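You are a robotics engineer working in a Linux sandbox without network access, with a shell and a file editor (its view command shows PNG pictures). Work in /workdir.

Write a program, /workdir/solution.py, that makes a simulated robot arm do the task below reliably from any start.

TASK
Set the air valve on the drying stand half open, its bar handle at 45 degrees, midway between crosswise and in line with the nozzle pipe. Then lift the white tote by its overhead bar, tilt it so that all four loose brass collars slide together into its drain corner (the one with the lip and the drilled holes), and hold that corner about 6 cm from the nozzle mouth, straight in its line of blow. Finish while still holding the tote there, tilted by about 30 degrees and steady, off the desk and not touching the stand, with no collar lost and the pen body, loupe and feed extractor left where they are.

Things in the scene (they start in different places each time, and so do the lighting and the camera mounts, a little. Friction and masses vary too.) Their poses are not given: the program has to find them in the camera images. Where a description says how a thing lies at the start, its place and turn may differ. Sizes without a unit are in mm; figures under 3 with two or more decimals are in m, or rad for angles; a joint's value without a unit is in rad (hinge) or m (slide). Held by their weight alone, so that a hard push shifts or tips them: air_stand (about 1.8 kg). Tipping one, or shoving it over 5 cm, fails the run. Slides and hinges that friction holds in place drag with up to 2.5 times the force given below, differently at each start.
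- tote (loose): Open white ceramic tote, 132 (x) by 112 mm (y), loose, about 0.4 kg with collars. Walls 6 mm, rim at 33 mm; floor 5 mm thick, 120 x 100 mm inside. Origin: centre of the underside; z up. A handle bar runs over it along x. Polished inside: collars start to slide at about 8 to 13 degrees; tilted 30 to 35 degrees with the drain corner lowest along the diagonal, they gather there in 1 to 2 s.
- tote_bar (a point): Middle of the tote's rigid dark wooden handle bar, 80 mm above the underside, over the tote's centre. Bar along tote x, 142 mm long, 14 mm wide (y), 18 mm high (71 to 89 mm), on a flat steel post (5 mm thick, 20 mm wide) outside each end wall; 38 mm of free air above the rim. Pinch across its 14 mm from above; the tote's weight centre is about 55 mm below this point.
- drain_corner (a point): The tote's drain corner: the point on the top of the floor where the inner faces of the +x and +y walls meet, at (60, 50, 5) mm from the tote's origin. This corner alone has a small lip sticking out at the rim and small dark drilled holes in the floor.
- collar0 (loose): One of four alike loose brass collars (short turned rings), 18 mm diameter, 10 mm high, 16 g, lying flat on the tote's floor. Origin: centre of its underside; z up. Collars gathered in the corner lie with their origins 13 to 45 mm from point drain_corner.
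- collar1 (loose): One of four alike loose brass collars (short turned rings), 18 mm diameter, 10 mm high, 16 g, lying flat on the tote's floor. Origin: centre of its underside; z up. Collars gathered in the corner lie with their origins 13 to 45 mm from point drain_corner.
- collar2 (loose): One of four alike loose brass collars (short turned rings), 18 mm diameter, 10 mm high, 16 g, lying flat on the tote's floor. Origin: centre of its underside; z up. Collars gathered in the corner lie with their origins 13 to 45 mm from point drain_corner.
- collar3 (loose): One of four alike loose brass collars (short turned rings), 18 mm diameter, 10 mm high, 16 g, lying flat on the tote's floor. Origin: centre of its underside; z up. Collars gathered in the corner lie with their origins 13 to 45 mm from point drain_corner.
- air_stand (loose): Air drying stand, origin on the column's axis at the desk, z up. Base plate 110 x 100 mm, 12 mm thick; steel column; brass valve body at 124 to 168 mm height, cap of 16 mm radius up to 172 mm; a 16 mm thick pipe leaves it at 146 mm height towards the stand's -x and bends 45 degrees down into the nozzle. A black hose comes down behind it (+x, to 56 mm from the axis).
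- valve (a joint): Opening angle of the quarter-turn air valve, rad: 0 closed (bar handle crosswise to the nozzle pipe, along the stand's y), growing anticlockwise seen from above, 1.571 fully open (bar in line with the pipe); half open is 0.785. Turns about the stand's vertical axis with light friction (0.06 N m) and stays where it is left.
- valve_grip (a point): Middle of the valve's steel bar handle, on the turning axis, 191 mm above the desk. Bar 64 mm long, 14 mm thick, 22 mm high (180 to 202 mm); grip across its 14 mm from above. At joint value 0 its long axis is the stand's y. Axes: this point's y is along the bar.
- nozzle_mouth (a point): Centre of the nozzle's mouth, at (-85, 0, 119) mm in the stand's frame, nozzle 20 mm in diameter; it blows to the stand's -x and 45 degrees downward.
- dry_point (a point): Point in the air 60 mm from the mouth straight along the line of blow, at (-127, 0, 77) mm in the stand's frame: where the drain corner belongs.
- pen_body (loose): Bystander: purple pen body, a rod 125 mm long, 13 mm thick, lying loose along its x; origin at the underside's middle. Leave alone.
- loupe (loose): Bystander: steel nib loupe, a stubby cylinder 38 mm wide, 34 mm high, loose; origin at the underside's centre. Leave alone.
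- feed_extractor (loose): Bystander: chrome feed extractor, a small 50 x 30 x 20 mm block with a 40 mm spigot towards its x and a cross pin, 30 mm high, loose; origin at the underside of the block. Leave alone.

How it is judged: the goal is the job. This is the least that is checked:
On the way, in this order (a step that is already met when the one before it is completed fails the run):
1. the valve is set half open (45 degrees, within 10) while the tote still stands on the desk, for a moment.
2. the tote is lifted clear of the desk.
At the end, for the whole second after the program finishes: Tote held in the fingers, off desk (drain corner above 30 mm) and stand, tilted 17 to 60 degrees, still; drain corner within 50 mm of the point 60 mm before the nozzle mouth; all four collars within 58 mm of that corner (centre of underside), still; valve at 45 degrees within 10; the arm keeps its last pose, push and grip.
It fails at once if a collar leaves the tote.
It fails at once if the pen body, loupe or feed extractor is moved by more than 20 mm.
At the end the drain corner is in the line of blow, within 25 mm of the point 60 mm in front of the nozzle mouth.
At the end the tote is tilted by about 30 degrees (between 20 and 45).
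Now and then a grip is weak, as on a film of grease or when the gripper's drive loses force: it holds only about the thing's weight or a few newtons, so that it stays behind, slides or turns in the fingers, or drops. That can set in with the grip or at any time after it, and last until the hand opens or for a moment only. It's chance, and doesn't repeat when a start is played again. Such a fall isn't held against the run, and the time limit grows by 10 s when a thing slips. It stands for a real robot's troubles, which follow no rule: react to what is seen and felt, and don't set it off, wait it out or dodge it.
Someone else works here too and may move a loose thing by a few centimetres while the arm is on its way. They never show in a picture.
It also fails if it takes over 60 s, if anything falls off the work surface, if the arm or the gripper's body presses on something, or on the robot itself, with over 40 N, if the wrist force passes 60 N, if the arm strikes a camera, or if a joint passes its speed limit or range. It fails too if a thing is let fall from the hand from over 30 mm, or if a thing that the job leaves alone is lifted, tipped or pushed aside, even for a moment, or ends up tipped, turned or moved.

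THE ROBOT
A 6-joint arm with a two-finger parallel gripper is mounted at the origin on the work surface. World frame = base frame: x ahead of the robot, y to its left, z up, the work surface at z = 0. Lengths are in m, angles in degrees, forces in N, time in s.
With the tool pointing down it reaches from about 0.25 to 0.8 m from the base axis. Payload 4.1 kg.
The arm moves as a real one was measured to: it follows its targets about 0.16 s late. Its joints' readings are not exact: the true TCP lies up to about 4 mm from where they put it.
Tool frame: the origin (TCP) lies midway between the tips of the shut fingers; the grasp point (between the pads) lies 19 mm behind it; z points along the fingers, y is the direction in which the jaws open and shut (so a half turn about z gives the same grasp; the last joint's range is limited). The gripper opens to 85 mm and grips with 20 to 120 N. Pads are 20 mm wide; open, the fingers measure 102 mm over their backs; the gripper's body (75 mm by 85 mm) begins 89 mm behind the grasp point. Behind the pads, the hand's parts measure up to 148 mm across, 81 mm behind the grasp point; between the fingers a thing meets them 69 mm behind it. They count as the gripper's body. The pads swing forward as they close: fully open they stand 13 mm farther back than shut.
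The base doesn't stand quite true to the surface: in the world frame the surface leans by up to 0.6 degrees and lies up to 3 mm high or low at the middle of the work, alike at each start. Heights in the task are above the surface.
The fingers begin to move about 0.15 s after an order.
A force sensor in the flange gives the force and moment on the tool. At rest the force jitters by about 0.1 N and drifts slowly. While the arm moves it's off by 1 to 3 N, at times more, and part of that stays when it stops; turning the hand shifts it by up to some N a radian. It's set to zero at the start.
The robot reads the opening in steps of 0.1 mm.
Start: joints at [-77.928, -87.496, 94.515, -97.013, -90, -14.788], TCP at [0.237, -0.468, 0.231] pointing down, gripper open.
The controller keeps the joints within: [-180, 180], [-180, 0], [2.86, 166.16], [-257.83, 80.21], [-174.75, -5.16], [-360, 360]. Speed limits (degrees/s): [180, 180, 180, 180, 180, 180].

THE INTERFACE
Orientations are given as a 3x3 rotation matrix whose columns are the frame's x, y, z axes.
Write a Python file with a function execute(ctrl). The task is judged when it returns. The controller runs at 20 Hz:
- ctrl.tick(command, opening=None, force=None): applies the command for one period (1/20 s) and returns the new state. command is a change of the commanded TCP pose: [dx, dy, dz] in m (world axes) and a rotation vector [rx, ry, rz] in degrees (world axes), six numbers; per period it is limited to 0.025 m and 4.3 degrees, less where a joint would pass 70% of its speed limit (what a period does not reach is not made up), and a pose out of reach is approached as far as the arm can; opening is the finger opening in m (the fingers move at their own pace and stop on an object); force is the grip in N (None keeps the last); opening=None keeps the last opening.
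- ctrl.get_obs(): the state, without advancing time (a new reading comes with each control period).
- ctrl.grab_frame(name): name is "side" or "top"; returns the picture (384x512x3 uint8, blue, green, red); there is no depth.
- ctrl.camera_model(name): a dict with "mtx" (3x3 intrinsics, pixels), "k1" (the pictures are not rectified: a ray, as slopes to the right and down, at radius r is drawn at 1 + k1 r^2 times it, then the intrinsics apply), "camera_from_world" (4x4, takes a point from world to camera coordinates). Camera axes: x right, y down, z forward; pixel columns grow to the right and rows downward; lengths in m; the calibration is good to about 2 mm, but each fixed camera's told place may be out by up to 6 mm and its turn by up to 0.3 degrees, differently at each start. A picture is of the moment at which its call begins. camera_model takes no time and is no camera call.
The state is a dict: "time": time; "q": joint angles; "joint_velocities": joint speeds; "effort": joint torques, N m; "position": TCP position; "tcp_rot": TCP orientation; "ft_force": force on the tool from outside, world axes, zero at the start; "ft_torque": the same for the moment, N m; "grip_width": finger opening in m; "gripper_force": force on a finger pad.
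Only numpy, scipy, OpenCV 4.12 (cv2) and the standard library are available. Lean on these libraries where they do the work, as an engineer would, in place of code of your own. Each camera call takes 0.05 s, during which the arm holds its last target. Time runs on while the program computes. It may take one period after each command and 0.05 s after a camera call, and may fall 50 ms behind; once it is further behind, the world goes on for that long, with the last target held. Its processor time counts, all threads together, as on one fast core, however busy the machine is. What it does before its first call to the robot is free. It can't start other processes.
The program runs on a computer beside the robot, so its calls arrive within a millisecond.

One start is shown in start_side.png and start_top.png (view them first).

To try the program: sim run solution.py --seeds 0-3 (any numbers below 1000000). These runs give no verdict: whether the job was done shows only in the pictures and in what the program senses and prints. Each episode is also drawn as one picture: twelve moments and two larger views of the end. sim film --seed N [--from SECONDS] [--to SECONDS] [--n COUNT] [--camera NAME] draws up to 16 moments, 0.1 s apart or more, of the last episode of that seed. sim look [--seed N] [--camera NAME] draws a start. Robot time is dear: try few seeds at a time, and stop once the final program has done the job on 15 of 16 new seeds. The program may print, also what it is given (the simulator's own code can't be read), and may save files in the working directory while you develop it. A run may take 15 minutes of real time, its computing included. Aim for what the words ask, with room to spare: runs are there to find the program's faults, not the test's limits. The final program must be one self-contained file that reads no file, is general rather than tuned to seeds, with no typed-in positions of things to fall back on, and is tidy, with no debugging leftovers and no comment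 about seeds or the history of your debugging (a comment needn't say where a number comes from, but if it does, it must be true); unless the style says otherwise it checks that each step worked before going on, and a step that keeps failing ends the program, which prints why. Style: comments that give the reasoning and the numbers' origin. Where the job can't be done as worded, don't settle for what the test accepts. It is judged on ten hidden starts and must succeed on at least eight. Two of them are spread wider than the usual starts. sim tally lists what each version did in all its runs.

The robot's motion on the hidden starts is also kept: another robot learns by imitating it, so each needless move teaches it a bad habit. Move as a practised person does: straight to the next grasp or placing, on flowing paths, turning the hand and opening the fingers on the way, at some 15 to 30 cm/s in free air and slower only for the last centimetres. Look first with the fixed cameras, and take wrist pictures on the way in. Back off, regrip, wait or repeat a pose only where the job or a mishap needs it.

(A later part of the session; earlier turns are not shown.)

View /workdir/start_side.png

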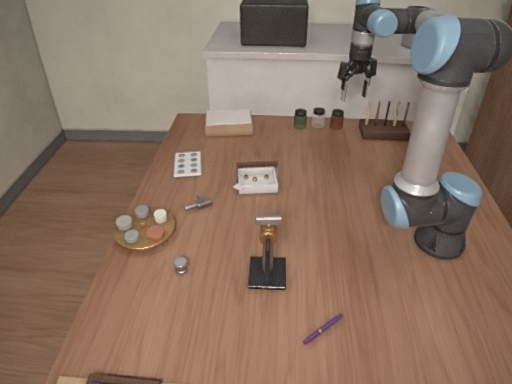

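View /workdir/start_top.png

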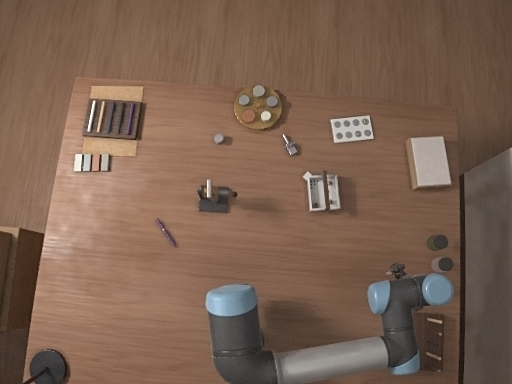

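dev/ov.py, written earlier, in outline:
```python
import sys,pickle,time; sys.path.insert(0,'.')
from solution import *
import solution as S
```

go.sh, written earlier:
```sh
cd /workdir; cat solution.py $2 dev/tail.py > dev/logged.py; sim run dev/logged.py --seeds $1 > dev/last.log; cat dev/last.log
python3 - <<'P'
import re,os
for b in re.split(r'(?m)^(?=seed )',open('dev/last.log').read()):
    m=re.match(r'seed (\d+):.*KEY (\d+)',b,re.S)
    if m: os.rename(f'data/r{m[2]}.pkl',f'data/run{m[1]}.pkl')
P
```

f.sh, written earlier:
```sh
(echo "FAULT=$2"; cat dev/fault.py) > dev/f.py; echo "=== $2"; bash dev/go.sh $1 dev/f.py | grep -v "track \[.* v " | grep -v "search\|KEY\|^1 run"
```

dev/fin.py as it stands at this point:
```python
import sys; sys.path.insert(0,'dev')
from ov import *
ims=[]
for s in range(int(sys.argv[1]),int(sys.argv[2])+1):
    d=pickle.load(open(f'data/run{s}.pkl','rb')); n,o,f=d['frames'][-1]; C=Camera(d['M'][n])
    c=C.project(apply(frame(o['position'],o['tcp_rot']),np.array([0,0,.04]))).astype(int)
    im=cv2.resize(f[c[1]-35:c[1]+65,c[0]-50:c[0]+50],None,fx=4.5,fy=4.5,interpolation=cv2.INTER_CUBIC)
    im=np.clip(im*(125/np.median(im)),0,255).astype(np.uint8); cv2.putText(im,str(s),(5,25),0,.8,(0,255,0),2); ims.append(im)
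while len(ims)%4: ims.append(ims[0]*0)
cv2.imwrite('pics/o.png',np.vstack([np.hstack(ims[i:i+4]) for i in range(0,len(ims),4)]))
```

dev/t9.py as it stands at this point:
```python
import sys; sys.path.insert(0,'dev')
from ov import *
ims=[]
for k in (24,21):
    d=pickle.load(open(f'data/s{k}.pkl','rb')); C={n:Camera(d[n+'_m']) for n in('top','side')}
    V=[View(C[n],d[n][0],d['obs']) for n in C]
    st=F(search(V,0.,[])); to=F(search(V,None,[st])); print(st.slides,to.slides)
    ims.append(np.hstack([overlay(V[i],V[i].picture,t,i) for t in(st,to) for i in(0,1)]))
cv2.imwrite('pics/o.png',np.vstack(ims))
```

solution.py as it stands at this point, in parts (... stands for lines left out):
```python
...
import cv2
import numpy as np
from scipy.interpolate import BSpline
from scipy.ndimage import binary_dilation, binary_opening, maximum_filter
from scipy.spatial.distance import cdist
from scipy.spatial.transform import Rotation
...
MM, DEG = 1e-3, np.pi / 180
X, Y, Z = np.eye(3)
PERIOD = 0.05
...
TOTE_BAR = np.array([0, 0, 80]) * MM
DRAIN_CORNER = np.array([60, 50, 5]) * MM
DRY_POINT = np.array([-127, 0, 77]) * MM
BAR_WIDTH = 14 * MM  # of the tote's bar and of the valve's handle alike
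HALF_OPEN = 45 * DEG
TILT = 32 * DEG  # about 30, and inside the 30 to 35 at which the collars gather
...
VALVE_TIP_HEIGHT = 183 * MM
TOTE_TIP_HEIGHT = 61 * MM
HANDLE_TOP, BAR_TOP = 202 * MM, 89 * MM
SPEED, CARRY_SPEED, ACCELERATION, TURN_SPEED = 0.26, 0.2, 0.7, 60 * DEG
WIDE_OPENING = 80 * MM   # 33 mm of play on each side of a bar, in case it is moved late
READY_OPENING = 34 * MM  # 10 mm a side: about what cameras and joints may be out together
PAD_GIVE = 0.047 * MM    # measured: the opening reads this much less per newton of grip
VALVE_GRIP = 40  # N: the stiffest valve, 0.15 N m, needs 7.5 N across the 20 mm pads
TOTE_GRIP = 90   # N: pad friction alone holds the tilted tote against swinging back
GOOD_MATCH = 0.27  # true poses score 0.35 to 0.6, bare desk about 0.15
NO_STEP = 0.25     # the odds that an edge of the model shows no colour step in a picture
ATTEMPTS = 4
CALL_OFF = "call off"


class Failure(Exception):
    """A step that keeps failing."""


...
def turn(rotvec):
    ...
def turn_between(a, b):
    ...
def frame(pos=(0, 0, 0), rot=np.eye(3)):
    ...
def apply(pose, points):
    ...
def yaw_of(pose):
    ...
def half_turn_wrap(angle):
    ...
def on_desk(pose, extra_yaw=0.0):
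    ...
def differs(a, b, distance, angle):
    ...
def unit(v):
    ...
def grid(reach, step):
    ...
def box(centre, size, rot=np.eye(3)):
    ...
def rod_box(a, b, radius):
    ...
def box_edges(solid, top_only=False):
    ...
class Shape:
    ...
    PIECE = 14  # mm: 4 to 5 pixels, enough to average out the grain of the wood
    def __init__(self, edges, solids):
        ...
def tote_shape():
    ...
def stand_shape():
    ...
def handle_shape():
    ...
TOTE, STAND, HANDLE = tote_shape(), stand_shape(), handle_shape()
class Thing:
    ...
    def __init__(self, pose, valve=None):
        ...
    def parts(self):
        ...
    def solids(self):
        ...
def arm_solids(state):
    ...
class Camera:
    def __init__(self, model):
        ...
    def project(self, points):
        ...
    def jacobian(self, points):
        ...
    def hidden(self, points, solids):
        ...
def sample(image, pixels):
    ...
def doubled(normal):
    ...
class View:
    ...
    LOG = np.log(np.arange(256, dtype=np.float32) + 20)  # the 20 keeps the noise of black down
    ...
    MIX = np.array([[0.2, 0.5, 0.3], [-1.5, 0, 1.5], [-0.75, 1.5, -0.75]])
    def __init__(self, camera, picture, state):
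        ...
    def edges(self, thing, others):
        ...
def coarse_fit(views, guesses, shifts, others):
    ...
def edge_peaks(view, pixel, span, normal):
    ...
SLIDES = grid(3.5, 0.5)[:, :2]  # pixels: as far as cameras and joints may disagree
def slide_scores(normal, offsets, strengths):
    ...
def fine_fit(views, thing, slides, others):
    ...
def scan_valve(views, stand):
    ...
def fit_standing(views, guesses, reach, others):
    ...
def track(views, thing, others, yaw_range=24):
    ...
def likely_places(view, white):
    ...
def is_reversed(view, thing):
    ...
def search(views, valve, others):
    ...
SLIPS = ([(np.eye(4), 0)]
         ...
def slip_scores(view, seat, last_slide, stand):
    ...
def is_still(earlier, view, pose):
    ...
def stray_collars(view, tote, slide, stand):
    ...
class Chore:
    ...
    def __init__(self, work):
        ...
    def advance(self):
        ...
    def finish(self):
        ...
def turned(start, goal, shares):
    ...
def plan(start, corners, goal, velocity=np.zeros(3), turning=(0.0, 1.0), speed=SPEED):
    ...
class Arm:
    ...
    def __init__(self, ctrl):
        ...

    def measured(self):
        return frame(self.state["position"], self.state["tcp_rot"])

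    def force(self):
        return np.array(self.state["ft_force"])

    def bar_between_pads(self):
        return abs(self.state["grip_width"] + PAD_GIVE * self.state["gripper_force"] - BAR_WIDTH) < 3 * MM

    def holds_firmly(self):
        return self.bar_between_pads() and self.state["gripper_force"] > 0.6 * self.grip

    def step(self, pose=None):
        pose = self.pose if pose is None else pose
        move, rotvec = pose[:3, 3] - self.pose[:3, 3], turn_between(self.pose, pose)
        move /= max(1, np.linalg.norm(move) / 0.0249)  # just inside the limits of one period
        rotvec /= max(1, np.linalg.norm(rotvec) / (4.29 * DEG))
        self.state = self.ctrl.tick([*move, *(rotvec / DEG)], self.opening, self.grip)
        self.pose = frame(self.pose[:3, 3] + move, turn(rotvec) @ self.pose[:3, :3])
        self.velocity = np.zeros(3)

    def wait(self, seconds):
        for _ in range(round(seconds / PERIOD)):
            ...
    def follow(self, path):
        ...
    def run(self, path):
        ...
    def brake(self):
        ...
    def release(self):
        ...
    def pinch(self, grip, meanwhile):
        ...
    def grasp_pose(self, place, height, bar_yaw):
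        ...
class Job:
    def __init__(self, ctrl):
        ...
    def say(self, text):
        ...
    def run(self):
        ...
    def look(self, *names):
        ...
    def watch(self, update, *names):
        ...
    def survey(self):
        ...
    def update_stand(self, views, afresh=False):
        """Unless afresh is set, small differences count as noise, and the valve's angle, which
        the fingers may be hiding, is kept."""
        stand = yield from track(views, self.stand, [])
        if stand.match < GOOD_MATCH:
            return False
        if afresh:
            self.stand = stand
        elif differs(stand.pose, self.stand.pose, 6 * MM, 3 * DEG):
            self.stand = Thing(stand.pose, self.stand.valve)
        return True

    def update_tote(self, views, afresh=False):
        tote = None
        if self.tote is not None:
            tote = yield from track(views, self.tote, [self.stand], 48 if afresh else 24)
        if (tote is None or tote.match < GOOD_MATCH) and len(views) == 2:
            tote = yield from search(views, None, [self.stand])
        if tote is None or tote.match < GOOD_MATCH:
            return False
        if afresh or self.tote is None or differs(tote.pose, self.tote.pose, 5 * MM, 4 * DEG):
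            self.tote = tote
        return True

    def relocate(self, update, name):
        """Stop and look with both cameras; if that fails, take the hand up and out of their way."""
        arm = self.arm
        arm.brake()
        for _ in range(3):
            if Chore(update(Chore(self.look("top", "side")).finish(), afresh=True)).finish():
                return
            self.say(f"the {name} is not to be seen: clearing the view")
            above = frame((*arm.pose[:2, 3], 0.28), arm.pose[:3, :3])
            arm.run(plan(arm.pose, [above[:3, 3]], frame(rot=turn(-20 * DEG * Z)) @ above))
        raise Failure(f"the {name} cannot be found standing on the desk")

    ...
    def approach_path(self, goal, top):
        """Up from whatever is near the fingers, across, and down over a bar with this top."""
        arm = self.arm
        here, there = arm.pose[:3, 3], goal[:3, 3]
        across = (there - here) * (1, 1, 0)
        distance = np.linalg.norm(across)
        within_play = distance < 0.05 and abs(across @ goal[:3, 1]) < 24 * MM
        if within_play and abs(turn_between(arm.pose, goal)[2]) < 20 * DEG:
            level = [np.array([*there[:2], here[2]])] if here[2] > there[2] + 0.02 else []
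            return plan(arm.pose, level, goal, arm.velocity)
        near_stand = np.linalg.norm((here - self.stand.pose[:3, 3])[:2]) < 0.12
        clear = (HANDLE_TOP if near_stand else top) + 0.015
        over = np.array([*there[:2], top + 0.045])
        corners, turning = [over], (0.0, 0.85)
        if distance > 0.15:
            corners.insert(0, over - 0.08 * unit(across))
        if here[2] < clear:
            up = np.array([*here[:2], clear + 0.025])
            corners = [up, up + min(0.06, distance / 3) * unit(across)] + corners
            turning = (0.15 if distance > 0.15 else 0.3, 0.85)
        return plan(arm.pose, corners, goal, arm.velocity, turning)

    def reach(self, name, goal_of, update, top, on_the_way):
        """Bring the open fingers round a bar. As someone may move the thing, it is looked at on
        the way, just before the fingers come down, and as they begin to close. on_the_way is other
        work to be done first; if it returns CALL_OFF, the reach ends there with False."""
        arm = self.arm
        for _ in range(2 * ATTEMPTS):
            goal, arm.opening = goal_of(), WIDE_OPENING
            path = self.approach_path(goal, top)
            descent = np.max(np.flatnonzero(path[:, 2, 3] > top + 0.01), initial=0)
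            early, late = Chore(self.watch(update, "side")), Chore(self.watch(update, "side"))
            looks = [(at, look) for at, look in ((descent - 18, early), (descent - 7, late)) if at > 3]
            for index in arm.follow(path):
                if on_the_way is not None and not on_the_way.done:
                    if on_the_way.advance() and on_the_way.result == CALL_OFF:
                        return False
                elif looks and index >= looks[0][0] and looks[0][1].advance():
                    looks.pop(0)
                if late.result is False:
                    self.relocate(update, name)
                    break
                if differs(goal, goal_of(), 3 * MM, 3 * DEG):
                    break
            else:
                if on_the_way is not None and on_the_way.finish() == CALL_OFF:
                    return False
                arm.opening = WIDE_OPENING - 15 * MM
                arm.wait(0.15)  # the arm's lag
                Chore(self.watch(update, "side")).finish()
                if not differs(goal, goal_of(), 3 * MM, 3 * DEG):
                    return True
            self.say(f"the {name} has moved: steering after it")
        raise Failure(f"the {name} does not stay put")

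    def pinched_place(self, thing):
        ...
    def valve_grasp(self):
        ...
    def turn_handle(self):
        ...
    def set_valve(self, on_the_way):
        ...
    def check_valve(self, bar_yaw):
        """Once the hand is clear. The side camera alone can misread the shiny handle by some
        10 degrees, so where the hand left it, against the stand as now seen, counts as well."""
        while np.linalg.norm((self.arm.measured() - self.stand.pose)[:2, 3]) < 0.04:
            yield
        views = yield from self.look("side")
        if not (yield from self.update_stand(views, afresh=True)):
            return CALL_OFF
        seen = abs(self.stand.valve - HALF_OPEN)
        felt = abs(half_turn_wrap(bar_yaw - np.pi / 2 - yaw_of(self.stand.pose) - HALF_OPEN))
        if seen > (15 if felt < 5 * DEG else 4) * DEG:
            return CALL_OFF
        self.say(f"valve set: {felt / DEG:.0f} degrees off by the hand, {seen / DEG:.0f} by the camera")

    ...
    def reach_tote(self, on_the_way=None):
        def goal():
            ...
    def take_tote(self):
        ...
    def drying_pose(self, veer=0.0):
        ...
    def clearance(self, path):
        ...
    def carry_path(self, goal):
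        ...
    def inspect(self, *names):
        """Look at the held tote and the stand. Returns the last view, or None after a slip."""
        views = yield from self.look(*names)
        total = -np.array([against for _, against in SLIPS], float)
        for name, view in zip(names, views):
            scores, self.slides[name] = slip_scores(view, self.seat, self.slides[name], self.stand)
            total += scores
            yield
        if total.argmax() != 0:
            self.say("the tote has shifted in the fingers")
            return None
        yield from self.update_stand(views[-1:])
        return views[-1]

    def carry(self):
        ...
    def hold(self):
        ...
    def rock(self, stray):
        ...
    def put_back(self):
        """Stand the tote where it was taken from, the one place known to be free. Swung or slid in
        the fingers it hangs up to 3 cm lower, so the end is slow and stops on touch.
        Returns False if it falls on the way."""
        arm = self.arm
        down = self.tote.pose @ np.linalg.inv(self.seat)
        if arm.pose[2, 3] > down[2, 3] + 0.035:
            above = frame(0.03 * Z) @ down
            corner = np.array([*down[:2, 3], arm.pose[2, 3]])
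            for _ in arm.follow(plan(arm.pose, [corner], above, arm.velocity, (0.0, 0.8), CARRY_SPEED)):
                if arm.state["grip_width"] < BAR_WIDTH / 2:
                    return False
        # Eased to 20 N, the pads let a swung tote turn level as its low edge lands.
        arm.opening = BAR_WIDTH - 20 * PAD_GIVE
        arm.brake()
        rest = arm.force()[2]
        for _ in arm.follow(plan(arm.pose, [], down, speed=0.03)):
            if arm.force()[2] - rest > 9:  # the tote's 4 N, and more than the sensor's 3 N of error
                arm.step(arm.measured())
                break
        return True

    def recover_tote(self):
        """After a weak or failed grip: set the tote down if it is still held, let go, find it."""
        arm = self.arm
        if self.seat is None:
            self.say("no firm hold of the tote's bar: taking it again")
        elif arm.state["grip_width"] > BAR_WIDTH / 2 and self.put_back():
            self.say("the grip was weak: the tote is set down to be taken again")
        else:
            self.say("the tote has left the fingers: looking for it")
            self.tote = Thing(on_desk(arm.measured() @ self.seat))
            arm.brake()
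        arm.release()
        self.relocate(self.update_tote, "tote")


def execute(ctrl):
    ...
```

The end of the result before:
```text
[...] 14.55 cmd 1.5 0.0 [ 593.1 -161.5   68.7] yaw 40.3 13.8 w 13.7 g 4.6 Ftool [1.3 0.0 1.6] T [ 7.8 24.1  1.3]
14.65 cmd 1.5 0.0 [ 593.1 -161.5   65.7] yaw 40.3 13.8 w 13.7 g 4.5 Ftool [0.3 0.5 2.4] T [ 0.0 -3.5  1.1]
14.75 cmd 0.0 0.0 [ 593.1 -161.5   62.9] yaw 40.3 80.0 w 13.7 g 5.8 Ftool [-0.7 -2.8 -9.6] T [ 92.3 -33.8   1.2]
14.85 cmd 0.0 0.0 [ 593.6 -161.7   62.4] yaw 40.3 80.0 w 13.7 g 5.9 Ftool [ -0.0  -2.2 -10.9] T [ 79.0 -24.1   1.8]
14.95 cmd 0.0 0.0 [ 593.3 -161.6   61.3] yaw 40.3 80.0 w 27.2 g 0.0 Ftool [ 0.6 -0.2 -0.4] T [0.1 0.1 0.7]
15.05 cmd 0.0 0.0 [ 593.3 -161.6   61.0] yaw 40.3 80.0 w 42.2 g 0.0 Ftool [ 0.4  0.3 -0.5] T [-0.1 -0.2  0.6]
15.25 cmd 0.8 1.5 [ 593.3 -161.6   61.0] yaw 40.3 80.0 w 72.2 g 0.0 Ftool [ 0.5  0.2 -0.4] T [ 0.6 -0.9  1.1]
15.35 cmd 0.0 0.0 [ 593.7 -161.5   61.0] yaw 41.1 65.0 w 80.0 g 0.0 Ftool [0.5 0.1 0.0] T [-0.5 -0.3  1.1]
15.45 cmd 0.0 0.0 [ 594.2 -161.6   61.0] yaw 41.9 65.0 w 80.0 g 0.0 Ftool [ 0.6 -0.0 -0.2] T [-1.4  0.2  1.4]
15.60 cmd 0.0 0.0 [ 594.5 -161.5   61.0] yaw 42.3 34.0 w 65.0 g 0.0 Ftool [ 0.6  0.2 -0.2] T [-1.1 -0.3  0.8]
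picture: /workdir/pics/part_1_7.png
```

```bash
cd /workdir; python3 - <<'E'
s=open('solution.py').read()
def rep(a,b):
    global s
    assert s.count(a)==1,(a,s.count(a)); s=s.replace(a,b)
def sub(a,b,new):
    global s
    i=s.index(a); j=s.index(b,i); s=s[:i]+new+s[j:]
sub("    def bar_between_pads(","    def step(",'''    def holds_firmly(self):
        width, pad_force = self.state["grip_width"], self.state["gripper_force"]
        return abs(width + PAD_GIVE * pad_force - BAR_WIDTH) < 3 * MM and pad_force > 0.6 * self.grip

    def is_empty(self):
        """Shut, or pressing too lightly to carry the tote's 4 N."""
        return self.state["grip_width"] < BAR_WIDTH / 2 or self.state["gripper_force"] < 1

''')
rep('''                if arm.state["grip_width"] < BAR_WIDTH / 2:
''','''                if arm.is_empty():
''')
rep('''speed=0.03)):
''','''speed=0.03)):
            if arm.is_empty():
                return False
''')
rep('elif arm.state["grip_width"] > BAR_WIDTH / 2 and','elif not arm.is_empty() and')
rep("        if total.argmax() != 0:\n","        if total.argmax() != 0 or total[0] < -15:  # well below zero, it fits no better than chance\n")
open('solution.py','w').write(s)
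E
cat > dev/t12.py <<'E'
import sys; sys.path.insert(0,'dev')
from ov import *
seat=frame((0,0,.061),np.diag([1.,-1,-1]))
for p in ['keep/b1','keep/b2','keep/b3']+[f'data/run{s}' for s in (5,6,8,11,12,13,16)]:
    d=pickle.load(open(p+'.pkl','rb')); C={n:Camera(m) for n,m in d['M'].items()}
    fr=d['frames']; V=[View(C[n],f,o) for n,o,f in fr[:2]]
    st=F(search(V,0.,[]))
    for k in(0,1): V[k].camera.shift+=st.slides[k]
    H=[View(C[n],f,o) for n,o,f in fr if o['gripper_force']>80 and o['position'][2]>.08]
    st=F(track(H[-1:],st,[])); sl=np.zeros(2); out=[]
    for v in H[:2]+H[-1:]:
        sl=slip_scores(v,seat,sl,st)[1]; out.append((round(np.arccos(-v.tool[2,2])/DEG),len(stray_collars(v,Thing(v.tool@seat),sl,st))))
    print(p,out)
E
python3 dev/t12.py
cat > dev/f.py <<'E'

_sc=stray_collars; _k=[0]
def stray_collars(*a):
    _k[0]+=1; r=_sc(*a); print('strays',len(r))
    return np.array([[.051,-.015,.012]]) if _k[0]==1 else r
E
bash dev/go.sh 17 dev/f.py | grep -v "track \["; bash dev/f.sh 18 "(-1,.01395,99,False)" | grep -v "seat\|track"
```

```text
keep/b1 [(1, 14), (24, 0), (32, 0)]
keep/b2 [(2, 53), (24, 0), (32, 0)]
keep/b3 [(1, 0), (26, 0), (32, 0)]
data/run5 [(1, 0), (27, 0), (32, 0)]
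data/run6 [(3, 41), (21, 0), (32, 0)]
data/run8 [(1, 0), (26, 0), (32, 0)]
data/run11 [(3, 18), (21, 4), (32, 0)]
data/run12 [(1, 7), (25, 0), (32, 0)]
data/run13 [(4, 30), (18, 33), (32, 0)]
data/run16 [(1, 0), (27, 0), (32, 0)]
seed 17: ran (19.9 s)
  peaks (forces smoothed over 0.04 s; joint_speed as a share of its limit): {'wrist_N': 12.21, 'joint_speed': 0.46}
  printed:
       . 0.00 search [637. 250.   0.] yaw 106.5 v 24 m 0.46 
       . 0.55 search [ 415. -270.    0.] yaw 4.9  m 0.49 
       . 5.45 pinch True gave [ 0.8 -0.9  0. ] w 11.7 f 41
      7.5 s: valve set: 1 degrees off by the hand, 2 by the camera
      9.1 s: the tote has moved: steering after it
       . 11.45 pinch True gave [ 0.  -0.1  0. ] w 9.8 f 89
       . 11.45 carry n 59 clearance 28
       . 12.30 seat side [ 0.  -0.5] 17 [-49. -41. -48. -51. -32. -25. -44.]
       . 13.65 seat side [0.5 0.5] 21 [-34. -23. -24. -47. -28. -28. -38.]
       . 14.75 seat top  [-1.5  1. ] 31 [-17. -11.  -7. -29. -17. -10. -22.]
       . 14.75 seat side [0.5 1.5] 17 [-21. -10. -13. -27. -15. -14. -15.]
       . 15.25 seat top  [-1.5  1. ] 35 [-20. -12.  -8. -28. -20. -15. -25.]
       . 15.25 seat side [0.5 1.5] 18 [-22. -12. -13. -28. -15. -16. -15.]
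    strays 0
     15.4 s: a collar lies short of the corner: rocking the tote
       . 16.70 carry n 18 clearance 28
       . 17.55 seat side [0.5 1. ] 26 [-24. -17. -15. -30. -21. -23. -33.]
       . 17.95 seat top  [-1.5  1. ] 34 [-21. -12.  -7. -28. -18. -15. -22.]
       . 17.95 seat side [0.5 1.5] 19 [-23. -13. -15. -30. -16. -15. -17.]
       . 18.45 seat top  [-1.5  1. ] 34 [-20. -10.  -7. -26. -20. -14. -25.]
       . 18.45 seat side [0.5 1.5] 18 [-22. -12. -13. -28. -16. -14. -13.]
    strays 0
     18.6 s: done: the tote is held tilted and still at the nozzle, its collars gathered
    KEY 02907021
seed 17 drawn, picture: /workdir/pics/film_81_17.png
1 run
=== (-1,.01395,99,False)
seed 18: ran (18.55 s)
  peaks (forces smoothed over 0.04 s; joint_speed as a share of its limit): {'wrist_N': 18.43, 'joint_speed': 0.27}; upsets: ['air_stand was moved 35 mm at 3.2 s']
  printed:
      3.5 s: the stand has moved: steering after it
       . 5.60 pinch True gave [ 0.3 -0.7  0. ] w 11.7 f 41
      7.6 s: valve set: 2 degrees off by the hand, 1 by the camera
       . 10.95 pinch True gave [-0.  -0.1  0. ] w 9.8 f 89
       . 10.95 carry n 46 clearance 28
    FAULT at 10.95
     11.3 s: the tote has left the fingers: looking for it
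       . 13.95 pinch True gave [-0.  -0.1  0. ] w 9.8 f 89
       . 13.95 carry n 46 clearance 28
     17.2 s: done: the tote is held tilted and still at the nozzle, its collars gathered
seed 18 drawn, picture: /workdir/pics/film_82_18.png
```

```bash
cd /workdir; python3 - <<'E'
s=open('solution.py').read()
def rep(a,b):
    global s
    assert s.count(a)==1,(a,s.count(a)); s=s.replace(a,b)
rep("self.tote.pose, 5 * MM, 4 * DEG)","self.tote.pose, MOVED, 5 * DEG)")
rep("self.stand.pose, 6 * MM, 3 * DEG)","self.stand.pose, MOVED, 3 * DEG)")
rep("ATTEMPTS = 4\n","MOVED = 8 * MM     # one camera alone can differ from the two together by up to 7 mm\nATTEMPTS = 4\n")
rep("""        arm = self.arm
        for _ in range(2 * ATTEMPTS):
""","""        arm, searched = self.arm, False
        for _ in range(2 * ATTEMPTS):
""")
rep("""                if late.result is False:
                    self.relocate(update, name)
""","""                if late.result is False and not searched:  # lost twice, it is merely hidden here
                    self.relocate(update, name)
                    searched = True
""")
rep("""        if not (yield from self.update_stand(views, afresh=True)):
            return CALL_OFF
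        seen = abs(self.stand.valve - HALF_OPEN)
        felt = abs(half_turn_wrap(bar_yaw - np.pi / 2 - yaw_of(self.stand.pose) - HALF_OPEN))
        if seen > (15 if felt < 5 * DEG else 4) * DEG:
            return CALL_OFF
        self.say(f"valve set: {felt / DEG:.0f} degrees off by the hand, {seen / DEG:.0f} by the camera")
""","""        in_sight = yield from self.update_stand(views, afresh=True)
        felt = half_turn_wrap(bar_yaw - np.pi / 2 - yaw_of(self.stand.pose))
        if not in_sight:
            self.stand.valve = felt
        if abs(self.stand.valve - HALF_OPEN) > (15 if abs(felt - HALF_OPEN) < 5 * DEG else 4) * DEG:
            return CALL_OFF
        seen = f"{self.stand.valve / DEG:.0f} by the camera" if in_sight else "not seen by the camera"
        self.say(f"valve set: {felt / DEG:.0f} degrees by the hand, {seen}")
""")
open('solution.py','w').write(s)
E
cat > dev/t13.py <<'E'
import sys; sys.path.insert(0,'dev')
from ov import *
seat=frame((0,0,.061),np.diag([1.,-1,-1])); ims=[]
for p in ['keep/b1','keep/b3']+[f'data/run{s}' for s in (5,6,8,11,12,16)]:
    d=pickle.load(open(p+'.pkl','rb')); C={n:Camera(m) for n,m in d['M'].items()}
    fr=d['frames']; V=[View(C[n],f,o) for n,o,f in fr[:2]]
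    st=F(search(V,0.,[]))
    for k in(0,1): V[k].camera.shift+=st.slides[k]
    H=[View(C[n],f,o) for n,o,f in fr if o['gripper_force']>80 and o['position'][2]>.08]
    st=F(track(H[-1:],st,[])); sl=np.zeros(2)
    for v in H[:2]+H[-1:]: sl=slip_scores(v,seat,sl,st)[1]
    t=Thing(v.tool@seat)
    floor = np.stack(np.meshgrid(np.arange(-57, 58, 3), np.arange(-48, 49, 3), 12), -1)[:, :, 0] * MM
    place=apply(t.pose,floor); vis=~binary_dilation(v.camera.hidden(place.reshape(-1,3),np.concatenate([t.solids(),st.solids(),v.arm])).reshape(floor.shape[:2]),iterations=2)
    px=v.camera.project(place)+sl; red=sample(v.colour,px)[...,1]; im=sample(v.picture,px); b=red>np.median(red[vis])+.25
    m=np.zeros_like(im); m[vis]=120; m[vis&(np.linalg.norm(floor-DRAIN_CORNER,axis=2)>.057)]=220; m[b&vis]=(0,0,255); m[b&~vis]=(0,90,90)
    ims.append(cv2.resize(np.vstack([im,m]),None,fx=6,fy=6,interpolation=0))
cv2.imwrite('pics/o.png',np.hstack(ims))
E
python3 dev/t13.py; cat solution.py | sed -n '/^class Chore/,$p'
```

View /workdir/pics/o.png

```text
class Chore:
    """A generator that is worked off one slice per control period."""

    def __init__(self, work):
        self.work, self.done, self.result = work, False, None

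    def advance(self):
        if not self.done:
            try:
                next(self.work)
            except StopIteration as stop:
                self.done, self.result = True, stop.value
        return self.done

    def finish(self):
        while not self.advance():
            pass
        return self.result


# -------------------------------------------------------------------- motion

def turned(start, goal, shares):
    """Orientations part of the way from start to goal. Yaw and tilt advance separately, so that
    a held thing dips towards one and the same side of itself however far it is swung round."""
    up_start, up_goal = start[2, :3], goal[2, :3]
    axis = np.cross(up_goal, up_start)
    tilt = unit(axis) * np.arctan2(np.linalg.norm(axis), up_goal @ up_start)
    yaw = turn_between(start @ frame(rot=turn(tilt)), goal)
    yaws, tilts = (Rotation.from_rotvec(np.outer(shares, r)).as_matrix() for r in (yaw, tilt))
    return yaws @ start[:3, :3] @ tilts


def plan(start, corners, goal, velocity=np.zeros(3), turning=(0.0, 1.0), speed=SPEED):
    """One pose per period along a spline that rounds the corners. The hand turns over the given
    share of the way. The speed keeps to the limits in bends and turns, and fades at the end."""
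    points = [start[:3, 3], *corners, goal[:3, 3]]
    if np.linalg.norm(velocity) > 0.02:  # under way: leave along the present direction
        lead = min(0.15 * np.linalg.norm(velocity), 0.5 * np.linalg.norm(points[1] - points[0]))
        points.insert(1, points[0] + lead * unit(velocity))
    degree = min(2, len(points) - 1)
    knots = np.pad(np.linspace(0, 1, len(points) - degree + 1), degree, "edge")
    curve = BSpline(knots, np.array(points), degree)(np.linspace(0, 1, 300))
    ds = np.maximum(np.linalg.norm(np.diff(curve, axis=0), axis=1), 1e-7)
    s = np.concatenate([[0], np.cumsum(ds)])
    share = np.clip((s / s[-1] - turning[0]) / (turning[1] - turning[0]), 0, 1)
    share = share * share * (3 - 2 * share)
    angle = np.linalg.norm(turn_between(start, goal))
    bend = np.linalg.norm(np.gradient(np.diff(curve, axis=0) / ds[:, None], axis=0), axis=1) / ds
    v = np.minimum.reduce([np.full(len(ds), speed), np.sqrt(1.5 * ACCELERATION / (bend + 1e-6)),
                           TURN_SPEED * ds / (angle * np.diff(share) + 1e-9), 0.03 + 5 * (s[-1] - s[1:])])
    # No speed may lie above what the acceleration allows, coming from or going to any other.
    mid = s[1:] - ds / 2
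    v = np.sqrt((v ** 2 + 2 * ACCELERATION * np.abs(mid[:, None] - mid)).min(1))
    v = np.minimum(v, np.sqrt(velocity @ velocity + 2 * ACCELERATION * mid))
    times = np.concatenate([[0], np.cumsum(ds / v)])
    ticks = np.arange(1, np.ceil(times[-1] / PERIOD) + 1) * PERIOD
    path = np.tile(np.eye(4), (len(ticks), 1, 1))
    path[:, :3, 3] = np.column_stack([np.interp(ticks, times, c) for c in curve.T])
    path[:, :3, :3] = turned(start, goal, np.interp(ticks, times, share))
    return path


class Arm:
    """Keeps the commanded pose, of which the controller takes only changes."""

    def __init__(self, ctrl):
        self.ctrl, self.state = ctrl, ctrl.get_obs()
        self.pose, self.velocity = self.measured(), np.zeros(3)
        self.opening, self.grip = WIDE_OPENING, VALVE_GRIP  # sent with every step

    def measured(self):
        return frame(self.state["position"], self.state["tcp_rot"])

    def force(self):
        return np.array(self.state["ft_force"])

    def holds_firmly(self):
        width, pad_force = self.state["grip_width"], self.state["gripper_force"]
        return abs(width + PAD_GIVE * pad_force - BAR_WIDTH) < 3 * MM and pad_force > 0.6 * self.grip

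    def is_empty(self):
        """Shut, or pressing too lightly to carry the tote's 4 N."""
        return self.state["grip_width"] < BAR_WIDTH / 2 or self.state["gripper_force"] < 1

    def step(self, pose=None):
        pose = self.pose if pose is None else pose
        move, rotvec = pose[:3, 3] - self.pose[:3, 3], turn_between(self.pose, pose)
        move /= max(1, np.linalg.norm(move) / 0.0249)  # just inside the limits of one period
        rotvec /= max(1, np.linalg.norm(rotvec) / (4.29 * DEG))
        self.state = self.ctrl.tick([*move, *(rotvec / DEG)], self.opening, self.grip)
        self.pose = frame(self.pose[:3, 3] + move, turn(rotvec) @ self.pose[:3, :3])
        self.velocity = np.zeros(3)

    def wait(self, seconds):
        for _ in range(round(seconds / PERIOD)):
            self.step()

    def follow(self, path):
        """Run along a path, yielding the index reached after each period. The period that a
        camera call takes is made up in the next step, so that the pace stays even."""
        index = -1
        while index < len(path) - 1:
            late = index >= 0 and self.ctrl.get_obs()["time"] - self.state["time"] > PERIOD / 2
            index = min(index + 1 + late, len(path) - 1)
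            self.step(path[index])
            self.velocity = (path[min(index + 1, len(path) - 1), :3, 3] - path[index, :3, 3]) / PERIOD
            yield index

    def run(self, path):
        for _ in self.follow(path):
            pass

    def brake(self):
        velocity = self.velocity
        for share in (0.75, 0.5, 0.25):
            self.step(frame(share * PERIOD * velocity) @ self.pose)

    def release(self):
        self.opening = WIDE_OPENING
        for _ in range(40):
            self.step()
            if self.state["grip_width"] > BAR_WIDTH + 8 * MM and self.state["gripper_force"] < 1:
                return
        raise Failure("the fingers do not open")

    def pinch(self, grip, meanwhile):
        """Close, gently at the end, while the hand gives way to the pad that touches first: a
        push of under 5 N at the handle's height would tip the stand. The chore is done while the
        grip builds up. Returns whether a bar is held firmly."""
        self.opening, self.grip = READY_OPENING, grip
        self.step()
        rest, jaws = self.force(), self.pose[:3, 1]  # the sensor's offset changes with each move
        for _ in range(60):
            width, pad_force = self.state["grip_width"], self.state["gripper_force"]
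            if pad_force > 10 and width < BAR_WIDTH + 3 * MM or self.opening == 0:
                break
            push = (self.force() - rest) @ jaws
            give = np.sign(push) * np.clip((abs(push) - 1) * 0.5 * MM, 0, 1 * MM) * (pad_force > 0)
            if pad_force > 0 and width > self.opening + 10 * MM:
                self.opening = width  # touched early, while still closing fast
            if width < self.opening + 16 * MM:
                self.opening = max(0.0, self.opening - 2 * MM)
            self.step(frame(give * jaws) @ self.pose)
        # Both pads are on: what the lagging arm has not yet given would only drag the thing.
        self.opening = 0.0
        self.step(frame(jaws * (jaws @ (self.measured() - self.pose)[:3, 3])) @ self.pose)
        for _ in range(10):
            self.step()
            if meanwhile.advance() and self.state["gripper_force"] > 0.8 * grip:
                break
        return self.holds_firmly()

    def grasp_pose(self, place, height, bar_yaw):
        """Pointing down with the tool's x along a bar, the way round that turns the wrist least.
        With the wrist still, the hand's yaw would change by as much as the base swings."""
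        here = self.pose[:3, 3]
        natural = yaw_of(self.pose) + np.arctan2(place[1], place[0]) - np.arctan2(here[1], here[0])
        yaw = natural + half_turn_wrap(bar_yaw - natural)
        return frame((*place[:2], height), turn(yaw * Z) @ np.diag([1.0, -1, -1]))


# ------------------------------------------------------------------- the job

class Job:
    def __init__(self, ctrl):
        self.ctrl, self.arm = ctrl, Arm(ctrl)
        self.cameras = {name: Camera(ctrl.camera_model(name)) for name in ("top", "side")}
        self.stand = self.tote = None
        self.seat = None  # the tote's pose in the tool frame, as it was taken
        self.slides = {}  # per camera, the pixels by which it last showed the tote off that pose

    def say(self, text):
        print(f"{self.arm.state['time']:5.1f} s: {text}")

    def run(self):
        first_views = self.survey()
        on_the_way = Chore(self.update_tote(first_views))
        for _ in range(ATTEMPTS):
            bar_yaw = self.set_valve(on_the_way)
            on_the_way = None
            if self.tote is None:
                self.relocate(self.update_tote, "tote")
            if self.reach_tote(Chore(self.check_valve(bar_yaw))):
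                break
            self.say(f"the valve stands at {self.stand.valve / DEG:.0f} degrees: setting it again")
        else:
            raise Failure("the valve does not stay half open")
        for attempt in range(ATTEMPTS):
            if attempt:
                self.recover_tote()
                self.reach_tote()
            if self.take_tote() and self.carry() and self.hold():
                return
        raise Failure("the tote keeps slipping from the grip")

    # Seeing

    def look(self, *names):
        views = []
        for name in names:
            state = self.ctrl.get_obs()
            views.append(View(self.cameras[name], self.ctrl.grab_frame(name), state))
            yield
        return views

    def watch(self, update, *names):
        views = yield from self.look(*names)
        return (yield from update(views))

    def survey(self):
        """Find the stand, and bring the two cameras into agreement on it."""
        for _ in range(ATTEMPTS):
            views = Chore(self.look("top", "side")).finish()
            stand = Chore(search(views, 0.0, [])).finish()
            if stand.match > GOOD_MATCH:
                for view, slide in zip(views, stand.slides):
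                    view.camera.shift += slide
                self.stand = stand
                return views
        raise Failure("the stand cannot be found")

    def update_stand(self, views, afresh=False):
        """Unless afresh is set, small differences count as noise, and the valve's angle, which
        the fingers may be hiding, is kept."""
        stand = yield from track(views, self.stand, [])
        if stand.match < GOOD_MATCH:
            return False
        if afresh:
            self.stand = stand
        elif differs(stand.pose, self.stand.pose, MOVED, 3 * DEG):
            self.stand = Thing(stand.pose, self.stand.valve)
        return True

    def update_tote(self, views, afresh=False):
        tote = None
        if self.tote is not None:
            tote = yield from track(views, self.tote, [self.stand], 48 if afresh else 24)
        if (tote is None or tote.match < GOOD_MATCH) and len(views) == 2:
            tote = yield from search(views, None, [self.stand])
        if tote is None or tote.match < GOOD_MATCH:
            return False
        if afresh or self.tote is None or differs(tote.pose, self.tote.pose, MOVED, 5 * DEG):
            self.tote = tote
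        return True

    def relocate(self, update, name):
        """Stop and look with both cameras; if that fails, take the hand up and out of their way."""
        arm = self.arm
        arm.brake()
        for _ in range(3):
            if Chore(update(Chore(self.look("top", "side")).finish(), afresh=True)).finish():
                return
            self.say(f"the {name} is not to be seen: clearing the view")
            above = frame((*arm.pose[:2, 3], 0.28), arm.pose[:3, :3])
            arm.run(plan(arm.pose, [above[:3, 3]], frame(rot=turn(-20 * DEG * Z)) @ above))
        raise Failure(f"the {name} cannot be found standing on the desk")

    # Reaching

    def approach_path(self, goal, top):
        """Up from whatever is near the fingers, across, and down over a bar with this top."""
        arm = self.arm
        here, there = arm.pose[:3, 3], goal[:3, 3]
        across = (there - here) * (1, 1, 0)
        distance = np.linalg.norm(across)
        within_play = distance < 0.05 and abs(across @ goal[:3, 1]) < 24 * MM
        if within_play and abs(turn_between(arm.pose, goal)[2]) < 20 * DEG:
            level = [np.array([*there[:2], here[2]])] if here[2] > there[2] + 0.02 else []
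            return plan(arm.pose, level, goal, arm.velocity)
        near_stand = np.linalg.norm((here - self.stand.pose[:3, 3])[:2]) < 0.12
        clear = (HANDLE_TOP if near_stand else top) + 0.015
        over = np.array([*there[:2], top + 0.045])
        corners, turning = [over], (0.0, 0.85)
        if distance > 0.15:
            corners.insert(0, over - 0.08 * unit(across))
        if here[2] < clear:
            up = np.array([*here[:2], clear + 0.025])
            corners = [up, up + min(0.06, distance / 3) * unit(across)] + corners
            turning = (0.15 if distance > 0.15 else 0.3, 0.85)
        return plan(arm.pose, corners, goal, arm.velocity, turning)

    def reach(self, name, goal_of, update, top, on_the_way):
        """Bring the open fingers round a bar. As someone may move the thing, it is looked at on
        the way, just before the fingers come down, and as they begin to close. on_the_way is other
        work to be done first; if it returns CALL_OFF, the reach ends there with False."""
        arm, searched = self.arm, False
        for _ in range(2 * ATTEMPTS):
            goal, arm.opening = goal_of(), WIDE_OPENING
            path = self.approach_path(goal, top)
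            descent = np.max(np.flatnonzero(path[:, 2, 3] > top + 0.01), initial=0)
            early, late = Chore(self.watch(update, "side")), Chore(self.watch(update, "side"))
            looks = [(at, look) for at, look in ((descent - 18, early), (descent - 7, late)) if at > 3]
            for index in arm.follow(path):
                if on_the_way is not None and not on_the_way.done:
                    if on_the_way.advance() and on_the_way.result == CALL_OFF:
                        return False
                elif looks and index >= looks[0][0] and looks[0][1].advance():
                    looks.pop(0)
                if late.result is False and not searched:  # lost twice, it is merely hidden here
                    self.relocate(update, name)
                    searched = True
                    break
                if differs(goal, goal_of(), 3 * MM, 3 * DEG):
                    break
            else:
                if on_the_way is not None and on_the_way.finish() == CALL_OFF:
                    return False
                arm.opening = WIDE_OPENING - 15 * MM
                arm.wait(0.15)  # the arm's lag
                Chore(self.watch(update, "side")).finish()
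                if not differs(goal, goal_of(), 3 * MM, 3 * DEG):
                    return True
            self.say(f"the {name} has moved: steering after it")
        raise Failure(f"the {name} does not stay put")

    def pinched_place(self, thing):
        """Where a pinched thing's axis is: the pads tell across the bar, the camera along it."""
        hand = self.arm.pose
        return hand[:3, 3] + hand[:3, 0] * (hand[:3, 0] @ (thing.pose - hand)[:3, 3])

    # The valve

    def valve_grasp(self):
        stand = self.stand
        return self.arm.grasp_pose(stand.pose[:3, 3], VALVE_TIP_HEIGHT, yaw_of(stand.pose) + stand.valve + np.pi / 2)

    def turn_handle(self):
        """Turn the pinched handle to half open. The pads square it up, so the hand's yaw is its
        angle; but a stiff valve can take the stand round too, which a look then makes good."""
        arm = self.arm
        # 1 mm into the arm's measured 12 N/mm leans on the stand, which then holds better on the desk.
        arm.step(frame(-1 * MM * Z) @ arm.pose)
        for again in range(3):
            angle = half_turn_wrap(yaw_of(self.stand.pose) + HALF_OPEN + np.pi / 2 - yaw_of(arm.pose))
            if again and abs(angle) < 3 * DEG:
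                break
            start, axis = arm.pose, self.pinched_place(self.stand)
            for phase in np.linspace(0, np.pi, int(abs(angle) / TURN_SPEED / PERIOD) + 7)[1:]:
                arm.step(frame(axis, turn(angle * (1 - np.cos(phase)) / 2 * Z)) @ frame(-axis) @ start)
            Chore(self.watch(self.update_stand, "side")).finish()
            arm.step()
            if not arm.holds_firmly():
                return False
        return True

    def set_valve(self, on_the_way):
        """Returns the yaw at which the hand left the handle."""
        arm = self.arm
        for _ in range(ATTEMPTS):
            self.reach("stand", self.valve_grasp, self.update_stand, HANDLE_TOP, on_the_way)
            done = arm.pinch(VALVE_GRIP, Chore(self.watch(self.update_stand, "side"))) and self.turn_handle()
            arm.release()
            if done:
                return yaw_of(arm.pose)
            self.say("no firm hold of the valve's handle: taking it again")
            arm.run(plan(arm.pose, [], frame(0.05 * Z) @ arm.pose))  # the fingers hide the handle
            self.relocate(self.update_stand, "stand")
        raise Failure("the valve's handle cannot be gripped")

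    def check_valve(self, bar_yaw):
        """Once the hand is clear. The side camera alone can misread the shiny handle by some
        10 degrees, so where the hand left it, against the stand as now seen, counts as well."""
        while np.linalg.norm((self.arm.measured() - self.stand.pose)[:2, 3]) < 0.04:
            yield
        views = yield from self.look("side")
        in_sight = yield from self.update_stand(views, afresh=True)
        felt = half_turn_wrap(bar_yaw - np.pi / 2 - yaw_of(self.stand.pose))
        if not in_sight:
            self.stand.valve = felt
        if abs(self.stand.valve - HALF_OPEN) > (15 if abs(felt - HALF_OPEN) < 5 * DEG else 4) * DEG:
            return CALL_OFF
        seen = f"{self.stand.valve / DEG:.0f} by the camera" if in_sight else "not seen by the camera"
        self.say(f"valve set: {felt / DEG:.0f} degrees by the hand, {seen}")

    # The tote

    def reach_tote(self, on_the_way=None):
        def goal():
            return self.arm.grasp_pose(self.tote.pose[:3, 3], TOTE_TIP_HEIGHT, yaw_of(self.tote.pose))
        return self.reach("tote", goal, self.update_tote, BAR_TOP, on_the_way)

    def take_tote(self):
        self.seat = None
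        if self.arm.pinch(TOTE_GRIP, Chore(self.watch(self.update_tote, "side"))):
            hand = self.arm.pose  # the pads have squared the tote up, one way round or the other
            way_round = np.pi * round((yaw_of(self.tote.pose) - yaw_of(hand)) / np.pi)
            self.tote = Thing(on_desk(frame(self.pinched_place(self.tote), hand[:3, :3]), way_round))
            self.seat = np.linalg.inv(hand) @ self.tote.pose
            self.slides = {name: np.zeros(2) for name in self.cameras}
        return self.seat is not None

    def drying_pose(self, veer=0.0):
        """The hand's pose with the tote's diagonal dipping towards the stand and the drain corner
        at the dry point. With veer, it dips that much beside the diagonal."""
        diagonal = np.arctan2(DRAIN_CORNER[1], DRAIN_CORNER[0])
        rot = turn(TILT * turn(veer * Z) @ Y) @ turn(-diagonal * Z)
        return on_desk(self.stand.pose) @ frame(DRY_POINT, rot) @ frame(-DRAIN_CORNER) @ np.linalg.inv(self.seat)

    def clearance(self, path):
        """The least gap between the carried tote and the stand along a path."""
        tote = np.vstack([apply(pose @ self.seat, TOTE.mid) for pose in path[::2]])
        return (cdist(tote, apply(self.stand.pose, STAND.mid)) - np.abs(STAND.radius.T)).min()

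    def carry_path(self, goal):
        """Up past the bystanders' 34 mm, turning and tilting on the way over, and in towards the
        nozzle from the front. The bend widens until the tote passes the stand with room."""
        arm = self.arm
        here, there, front = arm.pose[:3, 3], goal[:3, 3], -self.stand.pose[:3, 0]
        lifting = here[2] < there[2] - 0.04
        options = []
        for wide in (0.0, 0.03, 0.06, 0.1):
            corners = [np.array([*here[:2], there[2]]) + wide * front] if lifting else []
            run_in = min(0.04, 0.3 * np.linalg.norm((there - here)[:2]))
            corners.append(there + (run_in + wide) * front)
            rise = (there[2] - here[2]) / (there[2] - here[2] + np.linalg.norm((there - here)[:2]))
            turning = (0.5 * rise if lifting else 0.0, 0.95)
            path = plan(arm.pose, corners, goal, arm.velocity, turning, CARRY_SPEED)
            options.append((self.clearance(path), path))
            if options[-1][0] > 15 * MM:
                break
        return max(options, key=lambda option: option[0])[1]

    def inspect(self, *names):
        """Look at the held tote and the stand. Returns the last view, or None after a slip."""
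        views = yield from self.look(*names)
        total = -np.array([against for _, against in SLIPS], float)
        for name, view in zip(names, views):
            scores, self.slides[name] = slip_scores(view, self.seat, self.slides[name], self.stand)
            total += scores
            yield
        if total.argmax() != 0 or total[0] < -15:  # well below zero, it fits no better than chance
            self.say("the tote has shifted in the fingers")
            return None
        yield from self.update_stand(views[-1:])
        return views[-1]

    def carry(self):
        """Take the tote to the nozzle, feeling the grip and watching tote and stand."""
        arm = self.arm
        for _ in range(ATTEMPTS):
            goal = self.drying_pose()
            path = self.carry_path(goal)
            looks = [(at, Chore(self.inspect("side"))) for at in (14, len(path) - 18) if at >= 14]
            for index in arm.follow(path):
                if not arm.holds_firmly():
                    return False
                if looks and index >= looks[0][0] and looks[0][1].advance():
                    if looks.pop(0)[1].result is None:
                        return False
                    if differs(goal, self.drying_pose(), 3 * MM, 3 * DEG):
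                        self.say("the stand has moved: steering after it")
                        break
            else:
                return True
        raise Failure("the stand does not stay put")

    def hold(self):
        """Finish once two looks in a row find the tote in place and still, the collars gathered."""
        arm, earlier = self.arm, None
        for _ in range(4 * ATTEMPTS):
            arm.wait(0.35)
            view = Chore(self.inspect("top", "side")).finish()  # each sees one end of the tote
            arm.step()
            if view is None or not arm.holds_firmly():
                return False
            tote = Thing(view.tool @ self.seat)
            if differs(view.tool, self.drying_pose(), 6 * MM, 4 * DEG):
                arm.pose = arm.measured()
            elif earlier is None or not is_still(earlier, view, tote.pose):
                earlier = view
                continue
            else:
                strays = stray_collars(view, tote, self.slides["side"], self.stand)
                if not len(strays):
                    self.say("done: the tote is held tilted and still at the nozzle, its collars gathered")
                    return True
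                self.say("a collar lies short of the corner: rocking the tote")
                self.rock(strays.mean(0))
            earlier = None
            if not self.carry():
                return False
        raise Failure("the tote and its collars do not settle in place")

    def rock(self, stray):
        """Collars in single file along one wall: tip them towards the other, clear of the nozzle."""
        to_corner = DRAIN_CORNER - stray
        veer = 60 * DEG if to_corner[1] > to_corner[0] else -60 * DEG
        goal = frame(-0.04 * self.stand.pose[:3, 0] + 0.01 * Z) @ self.drying_pose(veer)
        self.arm.run(plan(self.arm.pose, [], goal))
        self.arm.wait(0.4)

    def put_back(self):
        """Stand the tote where it was taken from, the one place known to be free. Swung or slid in
        the fingers it hangs up to 3 cm lower, so the end is slow and stops on touch.
        Returns False if it falls on the way."""
        arm = self.arm
        down = self.tote.pose @ np.linalg.inv(self.seat)
        if arm.pose[2, 3] > down[2, 3] + 0.035:
            above = frame(0.03 * Z) @ down
            corner = np.array([*down[:2, 3], arm.pose[2, 3]])
            for _ in arm.follow(plan(arm.pose, [corner], above, arm.velocity, (0.0, 0.8), CARRY_SPEED)):
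                if arm.is_empty():
                    return False
        # Eased to 20 N, the pads let a swung tote turn level as its low edge lands.
        arm.opening = BAR_WIDTH - 20 * PAD_GIVE
        arm.brake()
        rest = arm.force()[2]
        for _ in arm.follow(plan(arm.pose, [], down, speed=0.03)):
            if arm.is_empty():
                return False
            if arm.force()[2] - rest > 9:  # the tote's 4 N, and more than the sensor's 3 N of error
                arm.step(arm.measured())
                break
        return True

    def recover_tote(self):
        """After a weak or failed grip: set the tote down if it is still held, let go, find it."""
        arm = self.arm
        if self.seat is None:
            self.say("no firm hold of the tote's bar: taking it again")
        elif not arm.is_empty() and self.put_back():
            self.say("the grip was weak: the tote is set down to be taken again")
        else:
            self.say("the tote has left the fingers: looking for it")
            self.tote = Thing(on_desk(arm.measured() @ self.seat))
            arm.brake()
        arm.release()
        self.relocate(self.update_tote, "tote")


def execute(ctrl):
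    try:
        Job(ctrl).run()
    except Failure as failure:
        print(f"Stopped: {failure}.")
```

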